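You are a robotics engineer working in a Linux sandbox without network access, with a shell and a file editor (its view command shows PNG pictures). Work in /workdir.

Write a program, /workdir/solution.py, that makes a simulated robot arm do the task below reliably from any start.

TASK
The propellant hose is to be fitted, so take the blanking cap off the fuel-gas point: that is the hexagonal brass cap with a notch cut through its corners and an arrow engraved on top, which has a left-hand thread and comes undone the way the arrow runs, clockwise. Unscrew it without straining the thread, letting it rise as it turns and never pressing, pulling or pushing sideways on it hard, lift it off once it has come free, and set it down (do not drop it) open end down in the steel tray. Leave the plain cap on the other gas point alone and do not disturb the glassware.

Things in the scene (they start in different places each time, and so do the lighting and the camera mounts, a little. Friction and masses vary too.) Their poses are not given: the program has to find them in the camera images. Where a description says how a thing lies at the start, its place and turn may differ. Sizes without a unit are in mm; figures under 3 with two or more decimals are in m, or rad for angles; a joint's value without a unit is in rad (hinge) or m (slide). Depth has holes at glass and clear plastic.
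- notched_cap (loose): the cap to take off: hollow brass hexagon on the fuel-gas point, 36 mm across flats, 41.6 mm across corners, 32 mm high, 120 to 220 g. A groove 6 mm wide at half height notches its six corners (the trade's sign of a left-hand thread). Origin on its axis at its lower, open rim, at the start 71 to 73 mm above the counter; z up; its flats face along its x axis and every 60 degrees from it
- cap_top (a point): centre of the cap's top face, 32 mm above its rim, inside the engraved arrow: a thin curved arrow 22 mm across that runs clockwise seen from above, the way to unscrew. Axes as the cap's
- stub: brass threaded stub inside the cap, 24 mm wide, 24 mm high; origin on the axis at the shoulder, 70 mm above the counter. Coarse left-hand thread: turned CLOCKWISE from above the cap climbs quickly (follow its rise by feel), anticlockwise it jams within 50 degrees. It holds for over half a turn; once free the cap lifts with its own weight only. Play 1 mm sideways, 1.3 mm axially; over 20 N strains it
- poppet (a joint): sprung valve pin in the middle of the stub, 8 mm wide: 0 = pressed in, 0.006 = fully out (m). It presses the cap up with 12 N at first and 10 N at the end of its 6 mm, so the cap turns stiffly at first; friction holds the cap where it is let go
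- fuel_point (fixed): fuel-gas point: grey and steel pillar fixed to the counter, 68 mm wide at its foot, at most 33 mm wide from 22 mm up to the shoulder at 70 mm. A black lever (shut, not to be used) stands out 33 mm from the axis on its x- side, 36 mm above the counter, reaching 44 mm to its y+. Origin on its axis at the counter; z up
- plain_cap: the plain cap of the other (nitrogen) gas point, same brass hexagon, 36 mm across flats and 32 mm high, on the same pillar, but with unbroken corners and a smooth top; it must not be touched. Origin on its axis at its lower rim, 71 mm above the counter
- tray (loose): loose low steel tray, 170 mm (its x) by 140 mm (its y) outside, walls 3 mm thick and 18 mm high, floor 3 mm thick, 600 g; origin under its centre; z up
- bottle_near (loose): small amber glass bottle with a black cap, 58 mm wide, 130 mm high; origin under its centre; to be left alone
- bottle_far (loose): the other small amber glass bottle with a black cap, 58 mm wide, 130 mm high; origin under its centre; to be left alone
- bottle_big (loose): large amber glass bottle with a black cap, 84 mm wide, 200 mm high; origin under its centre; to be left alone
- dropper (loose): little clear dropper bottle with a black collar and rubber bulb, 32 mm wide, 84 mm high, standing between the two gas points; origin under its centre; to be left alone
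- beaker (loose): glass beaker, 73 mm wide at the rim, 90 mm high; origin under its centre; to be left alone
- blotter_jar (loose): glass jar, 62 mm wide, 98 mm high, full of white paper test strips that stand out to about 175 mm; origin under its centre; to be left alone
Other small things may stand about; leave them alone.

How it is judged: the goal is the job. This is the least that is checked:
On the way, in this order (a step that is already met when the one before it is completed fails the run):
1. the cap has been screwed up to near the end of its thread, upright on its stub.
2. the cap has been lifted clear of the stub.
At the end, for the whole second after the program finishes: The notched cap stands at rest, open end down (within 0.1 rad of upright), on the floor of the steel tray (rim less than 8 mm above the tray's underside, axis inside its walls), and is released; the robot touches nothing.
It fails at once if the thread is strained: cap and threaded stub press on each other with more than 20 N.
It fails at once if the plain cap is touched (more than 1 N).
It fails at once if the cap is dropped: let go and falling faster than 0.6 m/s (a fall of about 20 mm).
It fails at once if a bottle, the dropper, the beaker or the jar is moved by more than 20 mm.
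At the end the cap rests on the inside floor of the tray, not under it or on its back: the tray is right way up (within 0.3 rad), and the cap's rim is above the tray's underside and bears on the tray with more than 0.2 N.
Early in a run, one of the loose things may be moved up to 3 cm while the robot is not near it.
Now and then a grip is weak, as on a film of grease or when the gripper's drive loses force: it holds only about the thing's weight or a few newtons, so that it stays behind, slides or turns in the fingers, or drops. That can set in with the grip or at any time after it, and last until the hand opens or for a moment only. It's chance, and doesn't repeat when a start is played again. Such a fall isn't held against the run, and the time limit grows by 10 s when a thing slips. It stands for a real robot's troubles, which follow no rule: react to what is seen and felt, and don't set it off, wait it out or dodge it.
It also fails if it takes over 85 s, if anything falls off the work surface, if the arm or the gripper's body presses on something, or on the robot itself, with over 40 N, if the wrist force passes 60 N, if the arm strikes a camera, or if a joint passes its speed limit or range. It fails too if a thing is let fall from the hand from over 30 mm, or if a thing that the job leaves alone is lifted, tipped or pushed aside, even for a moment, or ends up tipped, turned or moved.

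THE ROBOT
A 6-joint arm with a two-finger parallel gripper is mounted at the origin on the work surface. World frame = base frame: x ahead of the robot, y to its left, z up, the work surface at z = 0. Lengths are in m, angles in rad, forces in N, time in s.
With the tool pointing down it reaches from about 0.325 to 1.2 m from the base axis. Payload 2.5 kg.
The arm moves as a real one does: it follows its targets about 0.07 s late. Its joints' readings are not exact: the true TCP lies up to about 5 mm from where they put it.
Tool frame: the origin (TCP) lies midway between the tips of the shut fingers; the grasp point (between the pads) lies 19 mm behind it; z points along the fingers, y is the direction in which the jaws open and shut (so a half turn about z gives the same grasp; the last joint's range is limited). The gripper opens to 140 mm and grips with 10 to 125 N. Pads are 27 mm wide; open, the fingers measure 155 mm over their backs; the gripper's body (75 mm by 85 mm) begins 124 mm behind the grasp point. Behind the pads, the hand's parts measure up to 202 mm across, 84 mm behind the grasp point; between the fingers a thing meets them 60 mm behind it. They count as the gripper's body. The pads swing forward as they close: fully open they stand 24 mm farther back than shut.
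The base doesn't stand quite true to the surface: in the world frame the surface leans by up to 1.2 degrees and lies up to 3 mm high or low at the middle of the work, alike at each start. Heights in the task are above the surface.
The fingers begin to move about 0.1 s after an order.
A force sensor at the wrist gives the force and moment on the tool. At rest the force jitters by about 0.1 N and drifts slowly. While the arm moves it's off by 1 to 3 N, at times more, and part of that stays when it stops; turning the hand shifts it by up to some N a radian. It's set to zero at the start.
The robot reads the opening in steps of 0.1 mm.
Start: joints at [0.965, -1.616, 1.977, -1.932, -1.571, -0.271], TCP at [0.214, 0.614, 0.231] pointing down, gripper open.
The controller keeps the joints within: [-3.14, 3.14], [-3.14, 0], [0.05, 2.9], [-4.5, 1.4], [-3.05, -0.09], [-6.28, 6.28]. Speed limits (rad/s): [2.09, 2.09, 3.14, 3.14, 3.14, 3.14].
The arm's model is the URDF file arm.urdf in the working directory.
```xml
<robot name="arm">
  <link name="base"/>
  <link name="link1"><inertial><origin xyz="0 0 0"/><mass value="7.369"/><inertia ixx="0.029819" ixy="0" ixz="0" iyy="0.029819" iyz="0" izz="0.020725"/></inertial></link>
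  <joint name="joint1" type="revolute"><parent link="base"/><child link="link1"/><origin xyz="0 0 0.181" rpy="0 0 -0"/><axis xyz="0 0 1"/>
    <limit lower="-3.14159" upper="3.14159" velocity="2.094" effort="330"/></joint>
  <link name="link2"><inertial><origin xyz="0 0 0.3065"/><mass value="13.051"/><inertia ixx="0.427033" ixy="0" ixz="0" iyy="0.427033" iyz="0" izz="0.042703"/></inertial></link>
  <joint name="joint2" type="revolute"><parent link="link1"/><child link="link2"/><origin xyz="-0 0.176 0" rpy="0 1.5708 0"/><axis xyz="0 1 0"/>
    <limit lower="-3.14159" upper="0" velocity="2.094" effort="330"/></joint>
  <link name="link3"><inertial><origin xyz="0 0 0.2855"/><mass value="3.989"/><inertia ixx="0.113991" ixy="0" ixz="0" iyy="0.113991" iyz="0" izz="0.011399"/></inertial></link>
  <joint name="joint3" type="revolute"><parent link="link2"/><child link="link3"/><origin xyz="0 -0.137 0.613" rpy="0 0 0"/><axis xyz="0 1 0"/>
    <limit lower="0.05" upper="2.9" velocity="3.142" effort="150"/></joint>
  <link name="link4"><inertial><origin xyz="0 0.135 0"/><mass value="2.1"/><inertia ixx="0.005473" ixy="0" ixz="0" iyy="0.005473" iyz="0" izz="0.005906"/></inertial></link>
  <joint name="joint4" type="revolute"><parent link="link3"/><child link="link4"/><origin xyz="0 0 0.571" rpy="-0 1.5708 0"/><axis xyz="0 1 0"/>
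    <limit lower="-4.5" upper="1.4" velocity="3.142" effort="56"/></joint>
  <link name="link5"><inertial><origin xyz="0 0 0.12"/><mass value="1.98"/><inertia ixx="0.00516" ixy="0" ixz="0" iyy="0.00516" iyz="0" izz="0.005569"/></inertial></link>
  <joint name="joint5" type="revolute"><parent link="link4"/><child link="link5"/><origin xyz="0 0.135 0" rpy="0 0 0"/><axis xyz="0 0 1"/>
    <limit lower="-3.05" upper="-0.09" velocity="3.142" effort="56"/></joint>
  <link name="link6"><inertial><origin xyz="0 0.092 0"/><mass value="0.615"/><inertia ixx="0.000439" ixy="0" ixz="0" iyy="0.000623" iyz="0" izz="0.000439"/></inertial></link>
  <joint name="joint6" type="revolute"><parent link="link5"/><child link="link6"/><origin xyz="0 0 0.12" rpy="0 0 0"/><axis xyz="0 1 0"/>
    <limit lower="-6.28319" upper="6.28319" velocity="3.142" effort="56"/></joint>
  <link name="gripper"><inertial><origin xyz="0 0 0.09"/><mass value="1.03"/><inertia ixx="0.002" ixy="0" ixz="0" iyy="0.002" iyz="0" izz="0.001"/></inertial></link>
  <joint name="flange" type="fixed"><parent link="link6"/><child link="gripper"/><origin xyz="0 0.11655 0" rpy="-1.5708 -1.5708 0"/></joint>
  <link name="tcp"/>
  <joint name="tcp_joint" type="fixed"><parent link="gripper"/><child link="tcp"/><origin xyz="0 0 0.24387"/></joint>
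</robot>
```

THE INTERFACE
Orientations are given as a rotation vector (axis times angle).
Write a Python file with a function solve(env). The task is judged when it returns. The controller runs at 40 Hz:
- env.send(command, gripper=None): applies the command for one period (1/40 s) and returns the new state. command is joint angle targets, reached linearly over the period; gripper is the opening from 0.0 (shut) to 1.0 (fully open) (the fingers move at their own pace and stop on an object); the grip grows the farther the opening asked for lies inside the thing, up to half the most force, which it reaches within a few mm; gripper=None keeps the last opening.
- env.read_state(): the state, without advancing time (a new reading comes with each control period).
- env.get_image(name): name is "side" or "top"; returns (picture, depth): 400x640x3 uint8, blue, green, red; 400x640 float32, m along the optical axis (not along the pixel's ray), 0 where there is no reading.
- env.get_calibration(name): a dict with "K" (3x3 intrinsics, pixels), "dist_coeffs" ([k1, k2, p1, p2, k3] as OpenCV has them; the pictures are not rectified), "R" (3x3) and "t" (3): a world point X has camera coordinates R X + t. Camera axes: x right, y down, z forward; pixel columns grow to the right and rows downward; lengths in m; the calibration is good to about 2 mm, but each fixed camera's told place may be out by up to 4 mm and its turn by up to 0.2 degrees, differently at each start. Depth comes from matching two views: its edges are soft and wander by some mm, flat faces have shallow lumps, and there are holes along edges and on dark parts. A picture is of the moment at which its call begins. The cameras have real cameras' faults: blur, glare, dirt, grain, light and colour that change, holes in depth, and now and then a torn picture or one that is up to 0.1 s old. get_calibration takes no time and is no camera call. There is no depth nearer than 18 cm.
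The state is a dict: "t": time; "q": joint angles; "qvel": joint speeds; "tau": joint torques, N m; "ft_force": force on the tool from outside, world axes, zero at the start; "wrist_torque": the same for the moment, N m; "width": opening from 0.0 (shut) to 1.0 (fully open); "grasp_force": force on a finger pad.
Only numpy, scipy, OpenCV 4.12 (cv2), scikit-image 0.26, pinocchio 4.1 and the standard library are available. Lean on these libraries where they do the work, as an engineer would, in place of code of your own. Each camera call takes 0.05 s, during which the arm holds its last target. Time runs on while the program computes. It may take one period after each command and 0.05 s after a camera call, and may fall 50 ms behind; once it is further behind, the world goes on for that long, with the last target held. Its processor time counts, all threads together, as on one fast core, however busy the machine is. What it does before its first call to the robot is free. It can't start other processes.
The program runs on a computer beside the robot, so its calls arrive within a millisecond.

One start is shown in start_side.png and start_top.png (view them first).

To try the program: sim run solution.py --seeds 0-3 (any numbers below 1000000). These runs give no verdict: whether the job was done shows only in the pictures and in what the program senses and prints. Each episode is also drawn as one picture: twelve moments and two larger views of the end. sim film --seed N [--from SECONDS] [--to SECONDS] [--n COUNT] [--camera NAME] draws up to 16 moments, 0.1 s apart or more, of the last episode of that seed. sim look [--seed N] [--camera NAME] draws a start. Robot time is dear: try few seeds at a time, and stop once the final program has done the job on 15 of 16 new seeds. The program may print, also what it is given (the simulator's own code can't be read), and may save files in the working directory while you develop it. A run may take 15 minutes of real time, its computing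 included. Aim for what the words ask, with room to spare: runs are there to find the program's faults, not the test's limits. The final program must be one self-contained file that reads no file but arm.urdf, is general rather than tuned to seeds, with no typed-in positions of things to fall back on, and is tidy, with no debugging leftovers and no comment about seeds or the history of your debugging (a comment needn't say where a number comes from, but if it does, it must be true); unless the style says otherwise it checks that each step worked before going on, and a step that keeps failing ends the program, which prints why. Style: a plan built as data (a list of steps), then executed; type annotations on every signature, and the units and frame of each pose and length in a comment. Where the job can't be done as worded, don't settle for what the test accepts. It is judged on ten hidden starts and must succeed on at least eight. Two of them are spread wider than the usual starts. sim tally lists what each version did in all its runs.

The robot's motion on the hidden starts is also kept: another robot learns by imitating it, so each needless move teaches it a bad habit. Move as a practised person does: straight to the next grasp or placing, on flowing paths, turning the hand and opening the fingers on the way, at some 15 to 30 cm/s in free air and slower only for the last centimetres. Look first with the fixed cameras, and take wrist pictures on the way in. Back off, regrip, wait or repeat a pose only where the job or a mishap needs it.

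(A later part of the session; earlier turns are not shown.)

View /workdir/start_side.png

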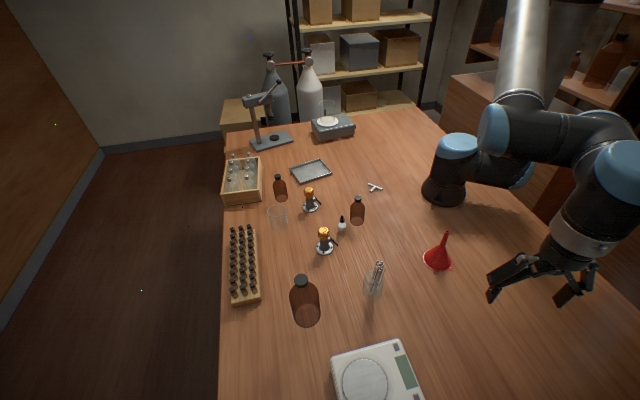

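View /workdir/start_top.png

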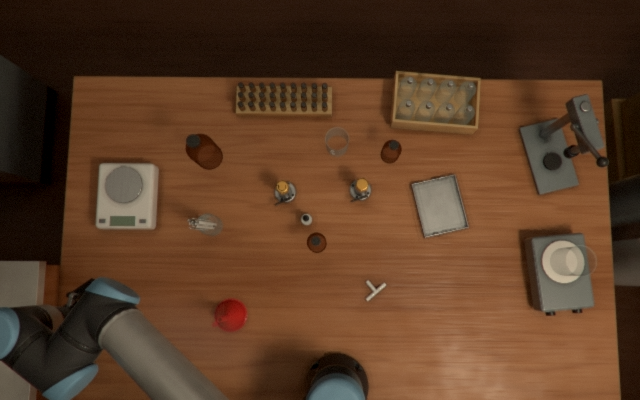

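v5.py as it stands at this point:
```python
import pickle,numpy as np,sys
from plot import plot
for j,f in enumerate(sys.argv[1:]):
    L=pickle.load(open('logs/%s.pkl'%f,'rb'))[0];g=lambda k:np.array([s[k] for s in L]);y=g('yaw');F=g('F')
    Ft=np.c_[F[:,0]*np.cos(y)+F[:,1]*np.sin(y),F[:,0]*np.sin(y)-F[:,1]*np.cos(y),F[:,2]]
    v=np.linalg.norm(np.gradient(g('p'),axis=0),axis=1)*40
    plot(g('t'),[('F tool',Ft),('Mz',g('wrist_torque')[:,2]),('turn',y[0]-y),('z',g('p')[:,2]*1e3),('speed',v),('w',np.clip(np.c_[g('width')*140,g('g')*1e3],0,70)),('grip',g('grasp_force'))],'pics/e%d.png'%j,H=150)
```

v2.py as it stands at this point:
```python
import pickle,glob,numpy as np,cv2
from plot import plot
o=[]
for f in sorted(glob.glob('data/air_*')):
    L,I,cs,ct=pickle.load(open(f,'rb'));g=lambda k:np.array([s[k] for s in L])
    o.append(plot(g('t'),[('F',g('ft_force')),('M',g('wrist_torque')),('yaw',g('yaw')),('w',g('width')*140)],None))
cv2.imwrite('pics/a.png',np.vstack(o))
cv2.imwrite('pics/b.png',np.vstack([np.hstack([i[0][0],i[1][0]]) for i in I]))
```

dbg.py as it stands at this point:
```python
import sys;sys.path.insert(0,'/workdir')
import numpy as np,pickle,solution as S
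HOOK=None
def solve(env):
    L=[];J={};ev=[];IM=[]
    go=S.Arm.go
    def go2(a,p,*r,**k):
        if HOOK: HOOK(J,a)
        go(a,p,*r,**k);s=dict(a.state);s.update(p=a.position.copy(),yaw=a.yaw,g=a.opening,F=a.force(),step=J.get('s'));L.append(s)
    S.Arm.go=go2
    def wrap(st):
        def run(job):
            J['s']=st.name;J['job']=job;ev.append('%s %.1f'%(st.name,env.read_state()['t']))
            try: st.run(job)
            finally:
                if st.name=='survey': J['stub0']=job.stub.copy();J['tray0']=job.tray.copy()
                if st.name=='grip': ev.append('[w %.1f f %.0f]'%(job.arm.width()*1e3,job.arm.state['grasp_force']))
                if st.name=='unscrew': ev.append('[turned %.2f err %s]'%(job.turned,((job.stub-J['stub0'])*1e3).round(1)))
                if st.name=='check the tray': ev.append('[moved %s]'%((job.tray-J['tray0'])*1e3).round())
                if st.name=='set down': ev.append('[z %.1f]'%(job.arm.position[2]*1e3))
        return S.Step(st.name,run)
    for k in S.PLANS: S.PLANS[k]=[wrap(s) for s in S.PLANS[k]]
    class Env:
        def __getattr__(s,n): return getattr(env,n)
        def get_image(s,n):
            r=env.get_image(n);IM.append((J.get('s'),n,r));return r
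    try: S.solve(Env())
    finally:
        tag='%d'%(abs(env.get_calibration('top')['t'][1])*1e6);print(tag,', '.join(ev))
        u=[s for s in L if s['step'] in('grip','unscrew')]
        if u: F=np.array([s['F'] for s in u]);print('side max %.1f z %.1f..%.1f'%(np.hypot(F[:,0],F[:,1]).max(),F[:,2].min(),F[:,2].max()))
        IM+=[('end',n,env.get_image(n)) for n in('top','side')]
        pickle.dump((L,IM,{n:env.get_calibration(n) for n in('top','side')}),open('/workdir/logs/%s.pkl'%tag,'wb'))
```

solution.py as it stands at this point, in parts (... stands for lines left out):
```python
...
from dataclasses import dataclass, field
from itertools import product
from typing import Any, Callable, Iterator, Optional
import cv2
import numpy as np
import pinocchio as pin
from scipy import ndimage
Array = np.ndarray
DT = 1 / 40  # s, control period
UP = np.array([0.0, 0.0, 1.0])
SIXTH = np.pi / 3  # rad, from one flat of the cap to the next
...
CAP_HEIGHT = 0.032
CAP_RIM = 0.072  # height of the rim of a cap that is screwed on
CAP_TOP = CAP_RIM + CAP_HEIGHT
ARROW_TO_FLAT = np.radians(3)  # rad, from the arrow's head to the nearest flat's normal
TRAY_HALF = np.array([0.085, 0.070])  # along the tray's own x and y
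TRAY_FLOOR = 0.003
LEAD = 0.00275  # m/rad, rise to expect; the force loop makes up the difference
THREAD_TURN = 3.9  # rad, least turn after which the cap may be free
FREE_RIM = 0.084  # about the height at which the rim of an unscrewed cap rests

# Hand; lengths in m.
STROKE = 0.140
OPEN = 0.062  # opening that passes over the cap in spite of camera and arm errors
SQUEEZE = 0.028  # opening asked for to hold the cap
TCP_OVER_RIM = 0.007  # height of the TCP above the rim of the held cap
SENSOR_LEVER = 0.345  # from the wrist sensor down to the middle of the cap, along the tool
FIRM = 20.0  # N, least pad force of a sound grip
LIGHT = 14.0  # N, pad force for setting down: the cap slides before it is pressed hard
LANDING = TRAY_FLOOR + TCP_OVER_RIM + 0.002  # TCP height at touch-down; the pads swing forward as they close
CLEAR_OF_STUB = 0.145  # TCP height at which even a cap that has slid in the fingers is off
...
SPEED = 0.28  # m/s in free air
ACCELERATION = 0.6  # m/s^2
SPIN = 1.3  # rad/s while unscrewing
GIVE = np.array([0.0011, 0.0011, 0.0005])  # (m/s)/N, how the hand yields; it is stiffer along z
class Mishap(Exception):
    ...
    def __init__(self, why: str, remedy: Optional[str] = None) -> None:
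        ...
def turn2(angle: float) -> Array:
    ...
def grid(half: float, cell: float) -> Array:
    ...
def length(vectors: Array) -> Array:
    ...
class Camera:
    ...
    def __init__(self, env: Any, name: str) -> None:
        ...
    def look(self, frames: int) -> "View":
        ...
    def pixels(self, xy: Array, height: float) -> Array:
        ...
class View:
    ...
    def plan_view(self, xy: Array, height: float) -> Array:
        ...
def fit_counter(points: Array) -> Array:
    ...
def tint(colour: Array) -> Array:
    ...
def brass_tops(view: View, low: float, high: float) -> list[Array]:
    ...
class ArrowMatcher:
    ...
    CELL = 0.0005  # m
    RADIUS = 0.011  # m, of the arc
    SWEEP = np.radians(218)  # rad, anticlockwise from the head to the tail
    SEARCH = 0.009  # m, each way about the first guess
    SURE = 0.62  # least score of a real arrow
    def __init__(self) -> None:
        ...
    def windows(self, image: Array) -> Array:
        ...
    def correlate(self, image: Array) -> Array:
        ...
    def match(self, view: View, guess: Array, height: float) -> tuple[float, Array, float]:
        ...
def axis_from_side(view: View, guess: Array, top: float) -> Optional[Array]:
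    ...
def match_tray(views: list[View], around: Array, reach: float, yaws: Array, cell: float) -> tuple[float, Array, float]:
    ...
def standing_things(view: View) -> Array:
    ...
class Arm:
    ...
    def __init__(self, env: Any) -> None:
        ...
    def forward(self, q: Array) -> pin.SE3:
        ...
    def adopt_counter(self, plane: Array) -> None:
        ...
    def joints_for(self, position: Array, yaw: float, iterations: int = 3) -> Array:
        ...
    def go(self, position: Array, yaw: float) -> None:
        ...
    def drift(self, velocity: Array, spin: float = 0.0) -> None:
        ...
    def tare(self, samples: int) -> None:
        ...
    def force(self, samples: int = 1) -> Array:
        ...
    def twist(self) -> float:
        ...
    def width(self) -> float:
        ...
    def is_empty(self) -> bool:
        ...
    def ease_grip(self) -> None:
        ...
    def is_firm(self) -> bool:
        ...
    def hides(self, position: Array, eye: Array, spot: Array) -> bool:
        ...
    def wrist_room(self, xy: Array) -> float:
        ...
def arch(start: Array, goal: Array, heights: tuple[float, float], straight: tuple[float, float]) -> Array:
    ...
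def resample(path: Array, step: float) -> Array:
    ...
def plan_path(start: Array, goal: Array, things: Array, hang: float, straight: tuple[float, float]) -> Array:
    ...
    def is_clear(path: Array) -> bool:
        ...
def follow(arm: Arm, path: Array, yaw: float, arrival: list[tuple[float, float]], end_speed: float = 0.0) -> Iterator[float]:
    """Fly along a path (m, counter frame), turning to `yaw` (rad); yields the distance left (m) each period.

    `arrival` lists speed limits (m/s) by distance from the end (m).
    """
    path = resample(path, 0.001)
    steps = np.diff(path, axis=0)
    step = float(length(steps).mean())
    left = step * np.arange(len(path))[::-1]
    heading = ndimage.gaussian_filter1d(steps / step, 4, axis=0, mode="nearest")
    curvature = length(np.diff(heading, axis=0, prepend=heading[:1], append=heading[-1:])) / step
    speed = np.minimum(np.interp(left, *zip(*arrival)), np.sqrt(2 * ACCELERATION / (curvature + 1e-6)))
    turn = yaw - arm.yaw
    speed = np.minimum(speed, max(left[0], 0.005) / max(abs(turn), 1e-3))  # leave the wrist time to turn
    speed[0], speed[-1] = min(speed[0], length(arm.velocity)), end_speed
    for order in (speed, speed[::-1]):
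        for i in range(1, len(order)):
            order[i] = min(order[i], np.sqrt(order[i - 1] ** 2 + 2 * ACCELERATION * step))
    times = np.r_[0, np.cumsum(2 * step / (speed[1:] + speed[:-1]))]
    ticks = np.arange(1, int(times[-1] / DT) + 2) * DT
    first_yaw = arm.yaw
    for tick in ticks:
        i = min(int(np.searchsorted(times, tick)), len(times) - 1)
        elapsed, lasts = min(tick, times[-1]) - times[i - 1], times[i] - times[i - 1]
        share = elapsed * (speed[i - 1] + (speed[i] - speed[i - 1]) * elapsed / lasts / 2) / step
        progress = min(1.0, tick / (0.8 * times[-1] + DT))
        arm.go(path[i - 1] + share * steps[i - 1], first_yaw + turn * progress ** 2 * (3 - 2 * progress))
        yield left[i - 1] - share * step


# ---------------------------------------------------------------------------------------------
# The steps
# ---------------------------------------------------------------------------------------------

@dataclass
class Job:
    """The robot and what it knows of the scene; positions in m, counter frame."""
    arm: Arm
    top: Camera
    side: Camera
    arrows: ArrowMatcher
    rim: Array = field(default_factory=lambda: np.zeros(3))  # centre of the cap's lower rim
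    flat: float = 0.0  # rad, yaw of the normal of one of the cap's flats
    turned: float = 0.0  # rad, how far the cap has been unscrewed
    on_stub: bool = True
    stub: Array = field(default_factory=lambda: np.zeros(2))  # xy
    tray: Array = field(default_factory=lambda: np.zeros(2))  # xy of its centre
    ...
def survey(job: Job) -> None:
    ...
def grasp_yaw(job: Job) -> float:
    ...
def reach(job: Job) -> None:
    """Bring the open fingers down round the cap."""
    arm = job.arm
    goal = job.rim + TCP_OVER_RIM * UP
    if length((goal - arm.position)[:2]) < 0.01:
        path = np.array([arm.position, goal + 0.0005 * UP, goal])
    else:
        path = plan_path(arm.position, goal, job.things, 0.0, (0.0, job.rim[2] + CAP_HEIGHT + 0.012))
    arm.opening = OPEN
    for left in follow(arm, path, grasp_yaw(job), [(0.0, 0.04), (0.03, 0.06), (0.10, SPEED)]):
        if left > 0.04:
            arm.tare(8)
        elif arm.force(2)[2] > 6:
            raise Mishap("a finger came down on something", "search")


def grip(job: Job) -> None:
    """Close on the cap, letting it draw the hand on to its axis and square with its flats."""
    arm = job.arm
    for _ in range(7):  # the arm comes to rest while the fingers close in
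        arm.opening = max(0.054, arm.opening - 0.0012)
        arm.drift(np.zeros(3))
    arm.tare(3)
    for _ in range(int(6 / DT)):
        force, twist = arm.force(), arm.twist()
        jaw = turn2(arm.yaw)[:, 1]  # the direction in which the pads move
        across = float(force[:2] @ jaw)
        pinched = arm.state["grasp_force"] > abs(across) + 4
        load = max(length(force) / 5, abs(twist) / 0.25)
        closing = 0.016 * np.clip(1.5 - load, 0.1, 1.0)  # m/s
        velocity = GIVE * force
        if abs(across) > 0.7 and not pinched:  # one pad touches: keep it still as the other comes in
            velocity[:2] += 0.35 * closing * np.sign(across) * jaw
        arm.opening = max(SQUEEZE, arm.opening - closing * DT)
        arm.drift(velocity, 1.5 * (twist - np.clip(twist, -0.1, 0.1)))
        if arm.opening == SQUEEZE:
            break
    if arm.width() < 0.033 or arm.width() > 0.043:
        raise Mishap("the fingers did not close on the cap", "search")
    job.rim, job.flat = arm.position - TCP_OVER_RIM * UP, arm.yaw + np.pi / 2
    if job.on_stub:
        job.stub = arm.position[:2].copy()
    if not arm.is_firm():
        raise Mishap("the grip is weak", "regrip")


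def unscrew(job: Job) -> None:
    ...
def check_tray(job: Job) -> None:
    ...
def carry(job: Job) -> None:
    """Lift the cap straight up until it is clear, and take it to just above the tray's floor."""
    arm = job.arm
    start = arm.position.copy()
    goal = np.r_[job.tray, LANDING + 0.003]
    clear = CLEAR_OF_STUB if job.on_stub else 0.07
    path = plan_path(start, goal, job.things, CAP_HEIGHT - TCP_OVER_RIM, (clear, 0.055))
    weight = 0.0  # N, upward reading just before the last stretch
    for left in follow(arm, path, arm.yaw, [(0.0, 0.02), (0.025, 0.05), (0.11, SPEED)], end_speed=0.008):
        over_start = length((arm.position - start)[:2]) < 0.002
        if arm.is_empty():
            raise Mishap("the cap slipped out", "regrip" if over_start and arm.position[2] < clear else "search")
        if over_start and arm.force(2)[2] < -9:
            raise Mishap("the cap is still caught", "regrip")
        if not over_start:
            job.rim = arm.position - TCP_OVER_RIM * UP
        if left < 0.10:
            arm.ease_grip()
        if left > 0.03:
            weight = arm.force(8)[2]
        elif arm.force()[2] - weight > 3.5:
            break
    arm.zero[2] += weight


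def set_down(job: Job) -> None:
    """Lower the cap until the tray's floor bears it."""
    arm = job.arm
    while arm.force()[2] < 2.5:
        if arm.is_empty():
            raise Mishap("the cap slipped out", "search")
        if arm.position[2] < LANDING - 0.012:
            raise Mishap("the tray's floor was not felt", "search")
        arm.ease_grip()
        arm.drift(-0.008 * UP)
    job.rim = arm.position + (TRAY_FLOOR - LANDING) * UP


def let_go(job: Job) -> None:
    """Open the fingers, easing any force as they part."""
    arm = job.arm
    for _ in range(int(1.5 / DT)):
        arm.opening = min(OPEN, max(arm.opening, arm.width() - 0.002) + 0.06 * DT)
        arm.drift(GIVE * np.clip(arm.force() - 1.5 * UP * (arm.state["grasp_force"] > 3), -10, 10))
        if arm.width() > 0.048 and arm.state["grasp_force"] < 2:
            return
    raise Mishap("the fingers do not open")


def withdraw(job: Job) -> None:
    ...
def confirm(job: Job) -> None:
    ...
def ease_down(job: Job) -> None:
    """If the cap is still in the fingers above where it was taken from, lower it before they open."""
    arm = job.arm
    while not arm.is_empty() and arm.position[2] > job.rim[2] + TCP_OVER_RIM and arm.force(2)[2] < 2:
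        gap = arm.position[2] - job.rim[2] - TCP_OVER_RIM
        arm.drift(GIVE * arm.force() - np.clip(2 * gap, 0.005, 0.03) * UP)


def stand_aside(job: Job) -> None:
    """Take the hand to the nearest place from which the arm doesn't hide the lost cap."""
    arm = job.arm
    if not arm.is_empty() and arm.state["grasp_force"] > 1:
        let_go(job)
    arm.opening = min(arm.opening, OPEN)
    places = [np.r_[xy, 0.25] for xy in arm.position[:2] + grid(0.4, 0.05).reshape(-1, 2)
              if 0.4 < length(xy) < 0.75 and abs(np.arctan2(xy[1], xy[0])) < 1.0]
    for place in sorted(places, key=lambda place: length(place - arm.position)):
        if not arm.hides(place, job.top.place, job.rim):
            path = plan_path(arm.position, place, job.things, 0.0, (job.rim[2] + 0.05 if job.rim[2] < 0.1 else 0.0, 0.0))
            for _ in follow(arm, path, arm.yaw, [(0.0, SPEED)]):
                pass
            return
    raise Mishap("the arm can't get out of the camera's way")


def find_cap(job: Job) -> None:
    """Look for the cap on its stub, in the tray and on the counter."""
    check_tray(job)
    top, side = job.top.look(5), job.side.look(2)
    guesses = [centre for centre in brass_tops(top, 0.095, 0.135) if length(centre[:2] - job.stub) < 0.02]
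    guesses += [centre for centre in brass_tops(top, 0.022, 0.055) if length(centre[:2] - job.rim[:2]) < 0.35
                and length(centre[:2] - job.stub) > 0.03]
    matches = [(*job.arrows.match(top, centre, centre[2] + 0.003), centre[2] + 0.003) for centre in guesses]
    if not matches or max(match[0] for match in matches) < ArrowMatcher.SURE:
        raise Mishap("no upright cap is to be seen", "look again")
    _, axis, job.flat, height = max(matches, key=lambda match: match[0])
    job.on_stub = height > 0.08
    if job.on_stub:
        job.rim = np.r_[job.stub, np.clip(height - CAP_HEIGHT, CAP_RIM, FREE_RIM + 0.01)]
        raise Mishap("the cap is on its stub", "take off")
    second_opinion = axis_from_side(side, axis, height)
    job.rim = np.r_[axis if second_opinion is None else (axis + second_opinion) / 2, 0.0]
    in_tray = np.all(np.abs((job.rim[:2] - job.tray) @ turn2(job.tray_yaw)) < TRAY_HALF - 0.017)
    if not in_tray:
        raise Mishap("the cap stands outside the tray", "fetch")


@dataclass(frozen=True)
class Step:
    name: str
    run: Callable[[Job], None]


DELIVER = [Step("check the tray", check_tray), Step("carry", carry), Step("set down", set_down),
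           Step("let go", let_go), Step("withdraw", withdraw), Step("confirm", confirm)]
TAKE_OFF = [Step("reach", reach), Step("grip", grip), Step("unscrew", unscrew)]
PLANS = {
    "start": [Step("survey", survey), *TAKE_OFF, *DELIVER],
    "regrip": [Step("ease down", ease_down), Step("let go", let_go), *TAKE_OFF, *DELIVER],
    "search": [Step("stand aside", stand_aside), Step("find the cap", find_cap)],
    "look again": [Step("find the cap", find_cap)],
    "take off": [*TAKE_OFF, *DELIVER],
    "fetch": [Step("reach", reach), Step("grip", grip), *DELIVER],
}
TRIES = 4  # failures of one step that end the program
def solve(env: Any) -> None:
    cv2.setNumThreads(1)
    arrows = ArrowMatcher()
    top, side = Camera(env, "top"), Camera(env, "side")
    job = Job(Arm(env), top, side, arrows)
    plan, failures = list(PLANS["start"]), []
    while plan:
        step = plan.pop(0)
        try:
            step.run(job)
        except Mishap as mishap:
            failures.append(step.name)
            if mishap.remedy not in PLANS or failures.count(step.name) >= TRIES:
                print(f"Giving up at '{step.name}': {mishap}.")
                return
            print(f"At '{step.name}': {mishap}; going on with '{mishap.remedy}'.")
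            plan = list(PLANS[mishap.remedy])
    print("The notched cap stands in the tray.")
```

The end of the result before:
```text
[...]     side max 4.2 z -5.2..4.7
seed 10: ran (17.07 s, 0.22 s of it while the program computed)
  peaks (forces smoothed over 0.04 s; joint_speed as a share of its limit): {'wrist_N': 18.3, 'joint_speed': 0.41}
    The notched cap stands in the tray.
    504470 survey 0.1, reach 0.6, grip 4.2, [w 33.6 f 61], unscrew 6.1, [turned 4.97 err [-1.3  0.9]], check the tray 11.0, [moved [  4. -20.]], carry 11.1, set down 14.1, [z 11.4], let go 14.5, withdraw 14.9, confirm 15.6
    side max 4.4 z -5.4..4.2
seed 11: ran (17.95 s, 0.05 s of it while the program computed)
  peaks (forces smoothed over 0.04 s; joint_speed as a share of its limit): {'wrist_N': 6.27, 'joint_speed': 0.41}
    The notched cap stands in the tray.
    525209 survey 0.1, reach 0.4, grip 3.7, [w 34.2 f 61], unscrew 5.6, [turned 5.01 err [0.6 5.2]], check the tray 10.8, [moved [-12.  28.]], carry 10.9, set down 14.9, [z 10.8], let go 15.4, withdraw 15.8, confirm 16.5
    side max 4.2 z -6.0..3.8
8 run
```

```bash
cd /workdir; python3 v5.py 534345 504470; cat > v6.py <<'E'
import pickle,numpy as np,sys,cv2
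o=[]
for f in sys.argv[1:]:
    L,IM,cal=pickle.load(open('logs/%s.pkl'%f,'rb'));c=cal['side'];p=L[-1]['p'].copy();p[2]=.02
    x=c['K']@(c['R']@p+c['t']);u,v=(x[:2]/x[2]).astype(int)
    im=cv2.resize(IM[-1][2][0][v-25:v+25,u-33:u+33],None,fx=6,fy=6,interpolation=cv2.INTER_CUBIC);cv2.putText(im,f,(2,14),0,.5,(255,255,255));o.append(im)
while len(o)%4:o.append(o[0]*0)
cv2.imwrite('pics/a.png',np.vstack([np.hstack(o[i:i+4]) for i in range(0,len(o),4)]))
E
python3 v6.py 530689 517923 531757 524598 524909 534345 504470 525209
```

View /workdir/pics/e0.png

View /workdir/pics/a.png

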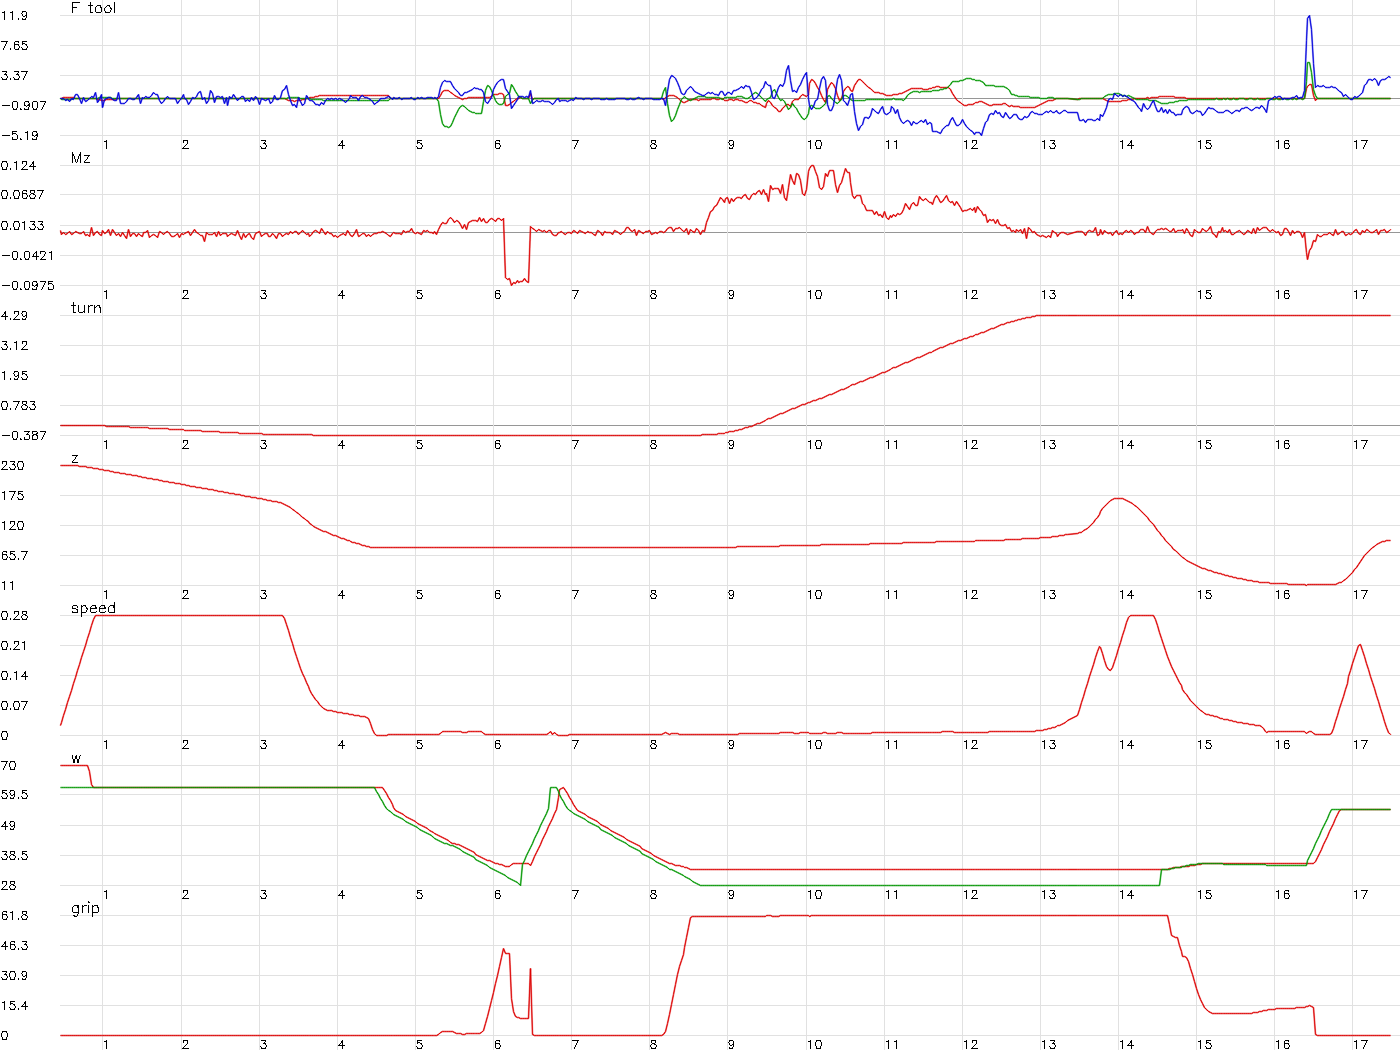

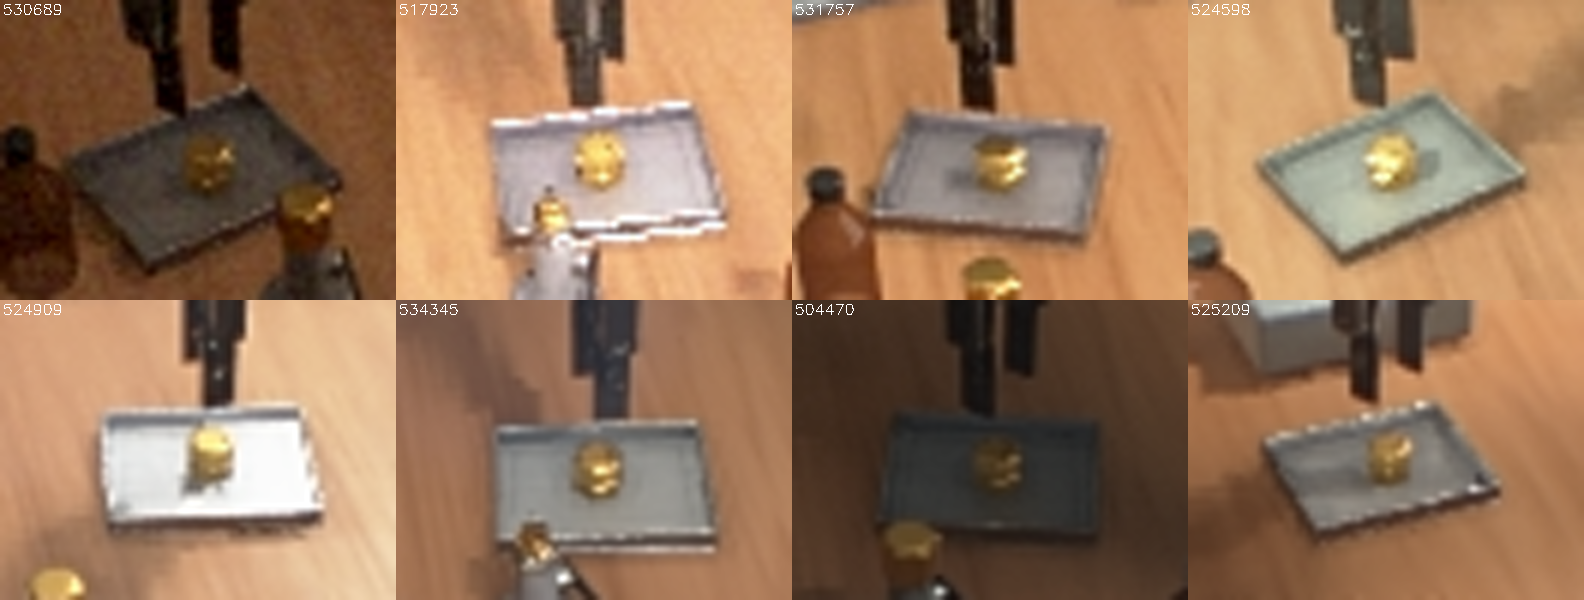

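```bash
cd /workdir; python3 - <<'E'
s=open('solution.py').read()
def rep(a,b):
    global s
    assert s.count(a)==1,(s.count(a),a);s=s.replace(a,b)
rep('''SQUEEZE = 0.028 ''','''AJAR = 0.049  # opening that is enough once the cap's place has been felt
SQUEEZE = 0.028 ''')
rep('''    def tare(''','''    def halt(self) -> None:
        """Brake smoothly to a stand."""
        step = 3 * ACCELERATION * DT
        while length(self.velocity) > step:
            self.drift(self.velocity * (1 - step / length(self.velocity)))
        self.velocity = np.zeros(3)

    def tare(''')
rep('''    on_stub: bool = True
''','''    on_stub: bool = True
    felt: bool = False  # whether `rim` is known by touch, not just by sight
''')
rep('''    arm.opening = OPEN
    for left''','''    arm.opening = AJAR if job.felt else OPEN
    for left''')
rep('''    if length((goal - arm.position)[:2]) < 0.01:
        path = np.array([arm.position, goal + 0.0005 * UP, goal])
''','''    if job.felt:
        path = np.array([arm.position, goal + 0.0005 * UP, goal])
''')
rep('''max(0.054, arm.opening - 0.0012)''','''max(0.044 if job.felt else 0.055, arm.opening - 0.001)''')
rep('''    job.rim, job.flat = arm.position - TCP_OVER_RIM * UP, arm.yaw + np.pi / 2
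''','''    job.rim[:2], job.flat, job.felt = arm.position[:2], arm.yaw + np.pi / 2, True
''')
rep('''        if arm.is_empty():
            raise Mishap("the cap slipped out", "regrip" if over_start and arm.position[2] < clear else "search")
''','''        if over_start and arm.position[2] < job.rim[2] + 0.042 and not arm.is_firm():
            raise Mishap("the grip gave way at the lift", "regrip")
        if arm.is_empty():
            raise Mishap("the cap slipped out", "search")
''')
rep('''        if not over_start:
            job.rim = arm.position - TCP_OVER_RIM * UP
''','''        if not over_start and arm.state["grasp_force"] > 0.5:
            job.rim = arm.position - TCP_OVER_RIM * UP
''')
rep('''        if left < 0.10:
''','''        if left < 0.10 and not over_start:
''')
rep('''min(OPEN, max(arm.opening, arm.width() - 0.002) + 0.06 * DT)''','''min(AJAR, max(arm.opening, arm.width() - 0.002) + 0.06 * DT)''')
rep('arm.width() > 0.048 and','arm.width() > AJAR - 0.003 and')
a=s.index('    while not arm.is_empty() and arm.position[2] > job.rim[2]');b=s.index('def stand_aside')
s=s[:a]+'''    while arm.position[2] > job.rim[2] + TCP_OVER_RIM + 0.002 and arm.state["grasp_force"] > 0.5:
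        if arm.force(2)[2] > 1.5:
            return
        arm.drift(GIVE * arm.force() - 0.007 * UP)


'''+s[b:]
rep('''def find_cap(job: Job) -> None:
    """Look for the cap on its stub, in the tray and on the counter."""
''','''def find_cap(job: Job) -> Optional[str]:
    """Look for the cap on its stub, in the tray and on the counter; returns the plan that is called for."""
''')
rep('''    job.on_stub = height > 0.08
''','''    job.on_stub, job.felt = height > 0.08, False
''')
rep('''        raise Mishap("the cap is on its stub", "take off")''','''        return "take off"''')
rep('''    if not in_tray:
        raise Mishap("the cap stands outside the tray", "fetch")
''','''    return None if in_tray else "take off"
''')
rep('''    "fetch": [Step("reach", reach), Step("grip", grip), *DELIVER],
''','')
rep('''    run: Callable[[Job], None]''','''    run: Callable[[Job], Optional[str]]  # may return the name of a plan to change to''')
rep('''            step.run(job)
        except Mishap as mishap:
''','''            change = step.run(job)
        except Mishap as mishap:
            job.arm.halt()
''')
rep('''mishap.remedy not in PLANS or''','''mishap.remedy is None or''')
rep('''            plan = list(PLANS[mishap.remedy])
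''','''            change = mishap.remedy
        if change is not None:
            plan = list(PLANS[change])
''')
open('solution.py','w').write(s)
d=open('dbg.py').read().replace('try: st.run(job)','try: return st.run(job)').replace("        def get_image(","""        def send(s,q,g=None):
            return env.send(q,INJ(J,g) if INJ else g)
        def get_image(""").replace('HOOK=None','HOOK=None;INJ=None')
open('dbg.py','w').write(d)
E
cat > inj.py <<'E'
import sys;sys.path.insert(0,'/workdir')
import dbg,numpy as np
MODE={528246:'turn',526152:'lift',530976:'drop',508832:'drop',530689:'high',517923:'drop2',531757:'drop2',524598:'drop'}
def solve(env):
    mode=MODE[int(abs(env.get_calibration('top')['t'][1])*1e6)];print(mode);st={'n':None}
    def inj(J,g):
        j=J['job'];a=j.arm;d=np.hypot(*(a.position[:2]-j.stub))
        if st['n'] is None and {'turn':J['s']=='unscrew' and j.turned>2.7,'lift':J['s']=='carry','high':J['s']=='carry' and a.position[2]>.112,
            'drop':J['s']=='carry' and d>.08,'drop2':J['s']=='carry' and np.hypot(*(a.position[:2]-j.tray))<.13}[mode]: st['n']=0
        if st['n'] is not None:
            st['n']+=1
            if st['n']<14: return max(g,(.0355 if mode in('turn','high') else .038)/.14)
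        return g
    dbg.INJ=inj;dbg.solve(env)
E
sim run inj.py --seeds 0-5 | grep -v -e printed
```

```text
seed 0: ran (21.38 s, 0.23 s of it while the program computed)
  peaks (forces smoothed over 0.04 s; joint_speed as a share of its limit): {'wrist_N': 8.56, 'joint_speed': 0.41}
    turn
    At 'unscrew': the grip gave way on the thread; going on with 'regrip'.
    At 'unscrew': the grip gave way on the thread; going on with 'regrip'.
    The notched cap stands in the tray.
    528246 survey 0.1, reach 0.5, grip 3.6, [w 33.7 f 61], unscrew 5.6, [turned 2.89 err [-3.2  1.5]], ease down 8.4, let go 8.4, reach 8.7, grip 8.8, [w 33.6 f 61], unscrew 10.0, [turned 2.90 err [-4.2  1.7]], ease down 10.1, let go 10.1, reach 10.4, grip 10.5, [w 33.6 f 61], unscrew 11.7, [turned 4.92 err [-2.8  1.3]], check the tray 14.3, [moved [  4. -20.]], carry 14.4, set down 18.8, [z 14.6], let go 18.8, withdraw 19.1, confirm 19.9
    side max 5.0 z -7.4..4.8
seed 1: ran (22.52 s, 0.15 s of it while the program computed)
  peaks (forces smoothed over 0.04 s; joint_speed as a share of its limit): {'wrist_N': 5.9, 'joint_speed': 0.42}
    lift
    At 'grip': the grip is weak; going on with 'regrip'.
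    At 'carry': the grip gave way at the lift; going on with 'regrip'.
    The notched cap stands in the tray.
    526152 survey 0.1, reach 0.5, grip 4.7, [w 35.4 f 14], ease down 6.7, let go 6.7, reach 7.0, grip 7.1, [w 33.5 f 61], unscrew 8.3, [turned 5.00 err [ 3.1 -2.8]], check the tray 13.2, [moved [24. -8.]], carry 13.2, ease down 13.4, let go 13.4, reach 13.7, grip 14.3, [w 33.5 f 61], unscrew 15.5, [turned 5.30 err [ 2.  -3.6]], check the tray 16.5, [moved [24. -8.]], carry 16.6, set down 19.6, [z 11.8], let go 20.0, withdraw 20.3, confirm 21.1
    side max 3.7 z -5.9..5.0
seed 2: stopped at 17.11 s: the program stopped with an error, or used up its computing time (17.11 s, 0.21 s of it while the program computed)
  peaks (forces smoothed over 0.04 s; joint_speed as a share of its limit): {'wrist_N': 6.28, 'joint_speed': 0.43}
    Traceback (most recent call last):
      File "/workdir/inj.py", line 14, in solve
        dbg.INJ=inj;dbg.solve(env)
                    ~~~~~~~~~^^^^^
      File "/workdir/dbg.py", line 35, in solve
        pickle.dump((L,IM,{n:env.get_calibration(n) for n in('top','side')}),open('/workdir/logs/%s.pkl'%tag,'wb'))
        ~~~~~~~~~~~^^^^^^^^^^^^^^^^^^^^^^^^^^^^^^^^^^^^^^^^^^^^^^^^^^^^^^^^^^^^^^^^^^^^^^^^^^^^^^^^^^^^^^^^^^^^^^^^
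    OSError: [Errno 27] File too large
    drop
    At 'carry': the cap slipped out; going on with 'search'.
    At 'find the cap': no upright cap is to be seen; going on with 'look again'.
    At 'find the cap': no upright cap is to be seen; going on with 'look again'.
    At 'find the cap': no upright cap is to be seen; going on with 'look again'.
    Giving up at 'find the cap': no upright cap is to be seen.
    530976 survey 0.1, reach 0.5, grip 3.4, [w 33.6 f 61], unscrew 5.5, [turned 4.92 err [-6.8 -2.4]], check the tray 10.6, [moved [12.  8.]], carry 10.7, stand aside 12.1, find the cap 15.2, find the cap 15.6, find the cap 16.1, find the cap 16.6
    side max 5.2 z -5.8..5.0
seed 3: stopped at 17.27 s: the program stopped with an error, or used up its computing time (17.27 s, 0.15 s of it while the program computed)
  peaks (forces smoothed over 0.04 s; joint_speed as a share of its limit): {'wrist_N': 5.6, 'joint_speed': 0.42}
    Traceback (most recent call last):
      File "/workdir/inj.py", line 14, in solve
        dbg.INJ=inj;dbg.solve(env)
                    ~~~~~~~~~^^^^^
      File "/workdir/dbg.py", line 35, in solve
        pickle.dump((L,IM,{n:env.get_calibration(n) for n in('top','side')}),open('/workdir/logs/%s.pkl'%tag,'wb'))
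        ~~~~~~~~~~~^^^^^^^^^^^^^^^^^^^^^^^^^^^^^^^^^^^^^^^^^^^^^^^^^^^^^^^^^^^^^^^^^^^^^^^^^^^^^^^^^^^^^^^^^^^^^^^^
    OSError: [Errno 27] File too large
    drop
    At 'carry': the cap slipped out; going on with 'search'.
    At 'find the cap': no upright cap is to be seen; going on with 'look again'.
    At 'find the cap': no upright cap is to be seen; going on with 'look again'.
    At 'find the cap': no upright cap is to be seen; going on with 'look again'.
    Giving up at 'find the cap': no upright cap is to be seen.
    508832 survey 0.1, reach 0.5, grip 4.3, [w 33.3 f 61], unscrew 6.3, [turned 5.10 err [-2.8  0.9]], check the tray 11.5, [moved [20. -8.]], carry 11.6, stand aside 12.9, find the cap 15.4, find the cap 15.8, find the cap 16.3, find the cap 16.7
    side max 4.6 z -5.7..4.4
seed 4: ran (17.28 s, 0.13 s of it while the program computed)
  peaks (forces smoothed over 0.04 s; joint_speed as a share of its limit): {'wrist_N': 5.87, 'joint_speed': 0.41}
    high
    The notched cap stands in the tray.
    530689 survey 0.1, reach 0.5, grip 4.2, [w 34.2 f 61], unscrew 6.2, [turned 4.94 err [1.4 5.5]], check the tray 11.3, [moved [16. -8.]], carry 11.4, set down 14.3, [z 11.0], let go 14.8, withdraw 15.1, confirm 15.8
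    side max 4.2 z -6.1..3.4
seed 5: stopped at 17.52 s: the program stopped with an error, or used up its computing time (17.52 s, 0.14 s of it while the program computed)
  peaks (forces smoothed over 0.04 s; joint_speed as a share of its limit): {'wrist_N': 5.17, 'joint_speed': 0.41}
    Traceback (most recent call last):
      File "/workdir/inj.py", line 14, in solve
        dbg.INJ=inj;dbg.solve(env)
                    ~~~~~~~~~^^^^^
      File "/workdir/dbg.py", line 35, in solve
        pickle.dump((L,IM,{n:env.get_calibration(n) for n in('top','side')}),open('/workdir/logs/%s.pkl'%tag,'wb'))
        ~~~~~~~~~~~^^^^^^^^^^^^^^^^^^^^^^^^^^^^^^^^^^^^^^^^^^^^^^^^^^^^^^^^^^^^^^^^^^^^^^^^^^^^^^^^^^^^^^^^^^^^^^^^
    OSError: [Errno 27] File too large
    drop2
    At 'carry': the cap slipped out; going on with 'search'.
    At 'find the cap': no upright cap is to be seen; going on with 'look again'.
    At 'find the cap': no upright cap is to be seen; going on with 'look again'.
    At 'find the cap': no upright cap is to be seen; going on with 'look again'.
    Giving up at 'find the cap': no upright cap is to be seen.
    517923 survey 0.1, reach 0.5, grip 4.5, [w 33.9 f 61], unscrew 6.5, [turned 5.01 err [ 0.5 -0.4]], check the tray 11.3, [moved [-24.   8.]], carry 11.4, stand aside 12.5, find the cap 15.6, find the cap 16.1, find the cap 16.5, find the cap 17.0
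    side max 4.3 z -5.3..3.8
seed 0 drawn, picture: /workdir/pics/film_46_0.png
seed 1 drawn, picture: /workdir/pics/film_46_1.png
seed 2 drawn, picture: /workdir/pics/film_46_2.png
seed 3 drawn, picture: /workdir/pics/film_46_3.png
seed 4 drawn, picture: /workdir/pics/film_46_4.png
seed 5 drawn, picture: /workdir/pics/film_46_5.png
6 run
```

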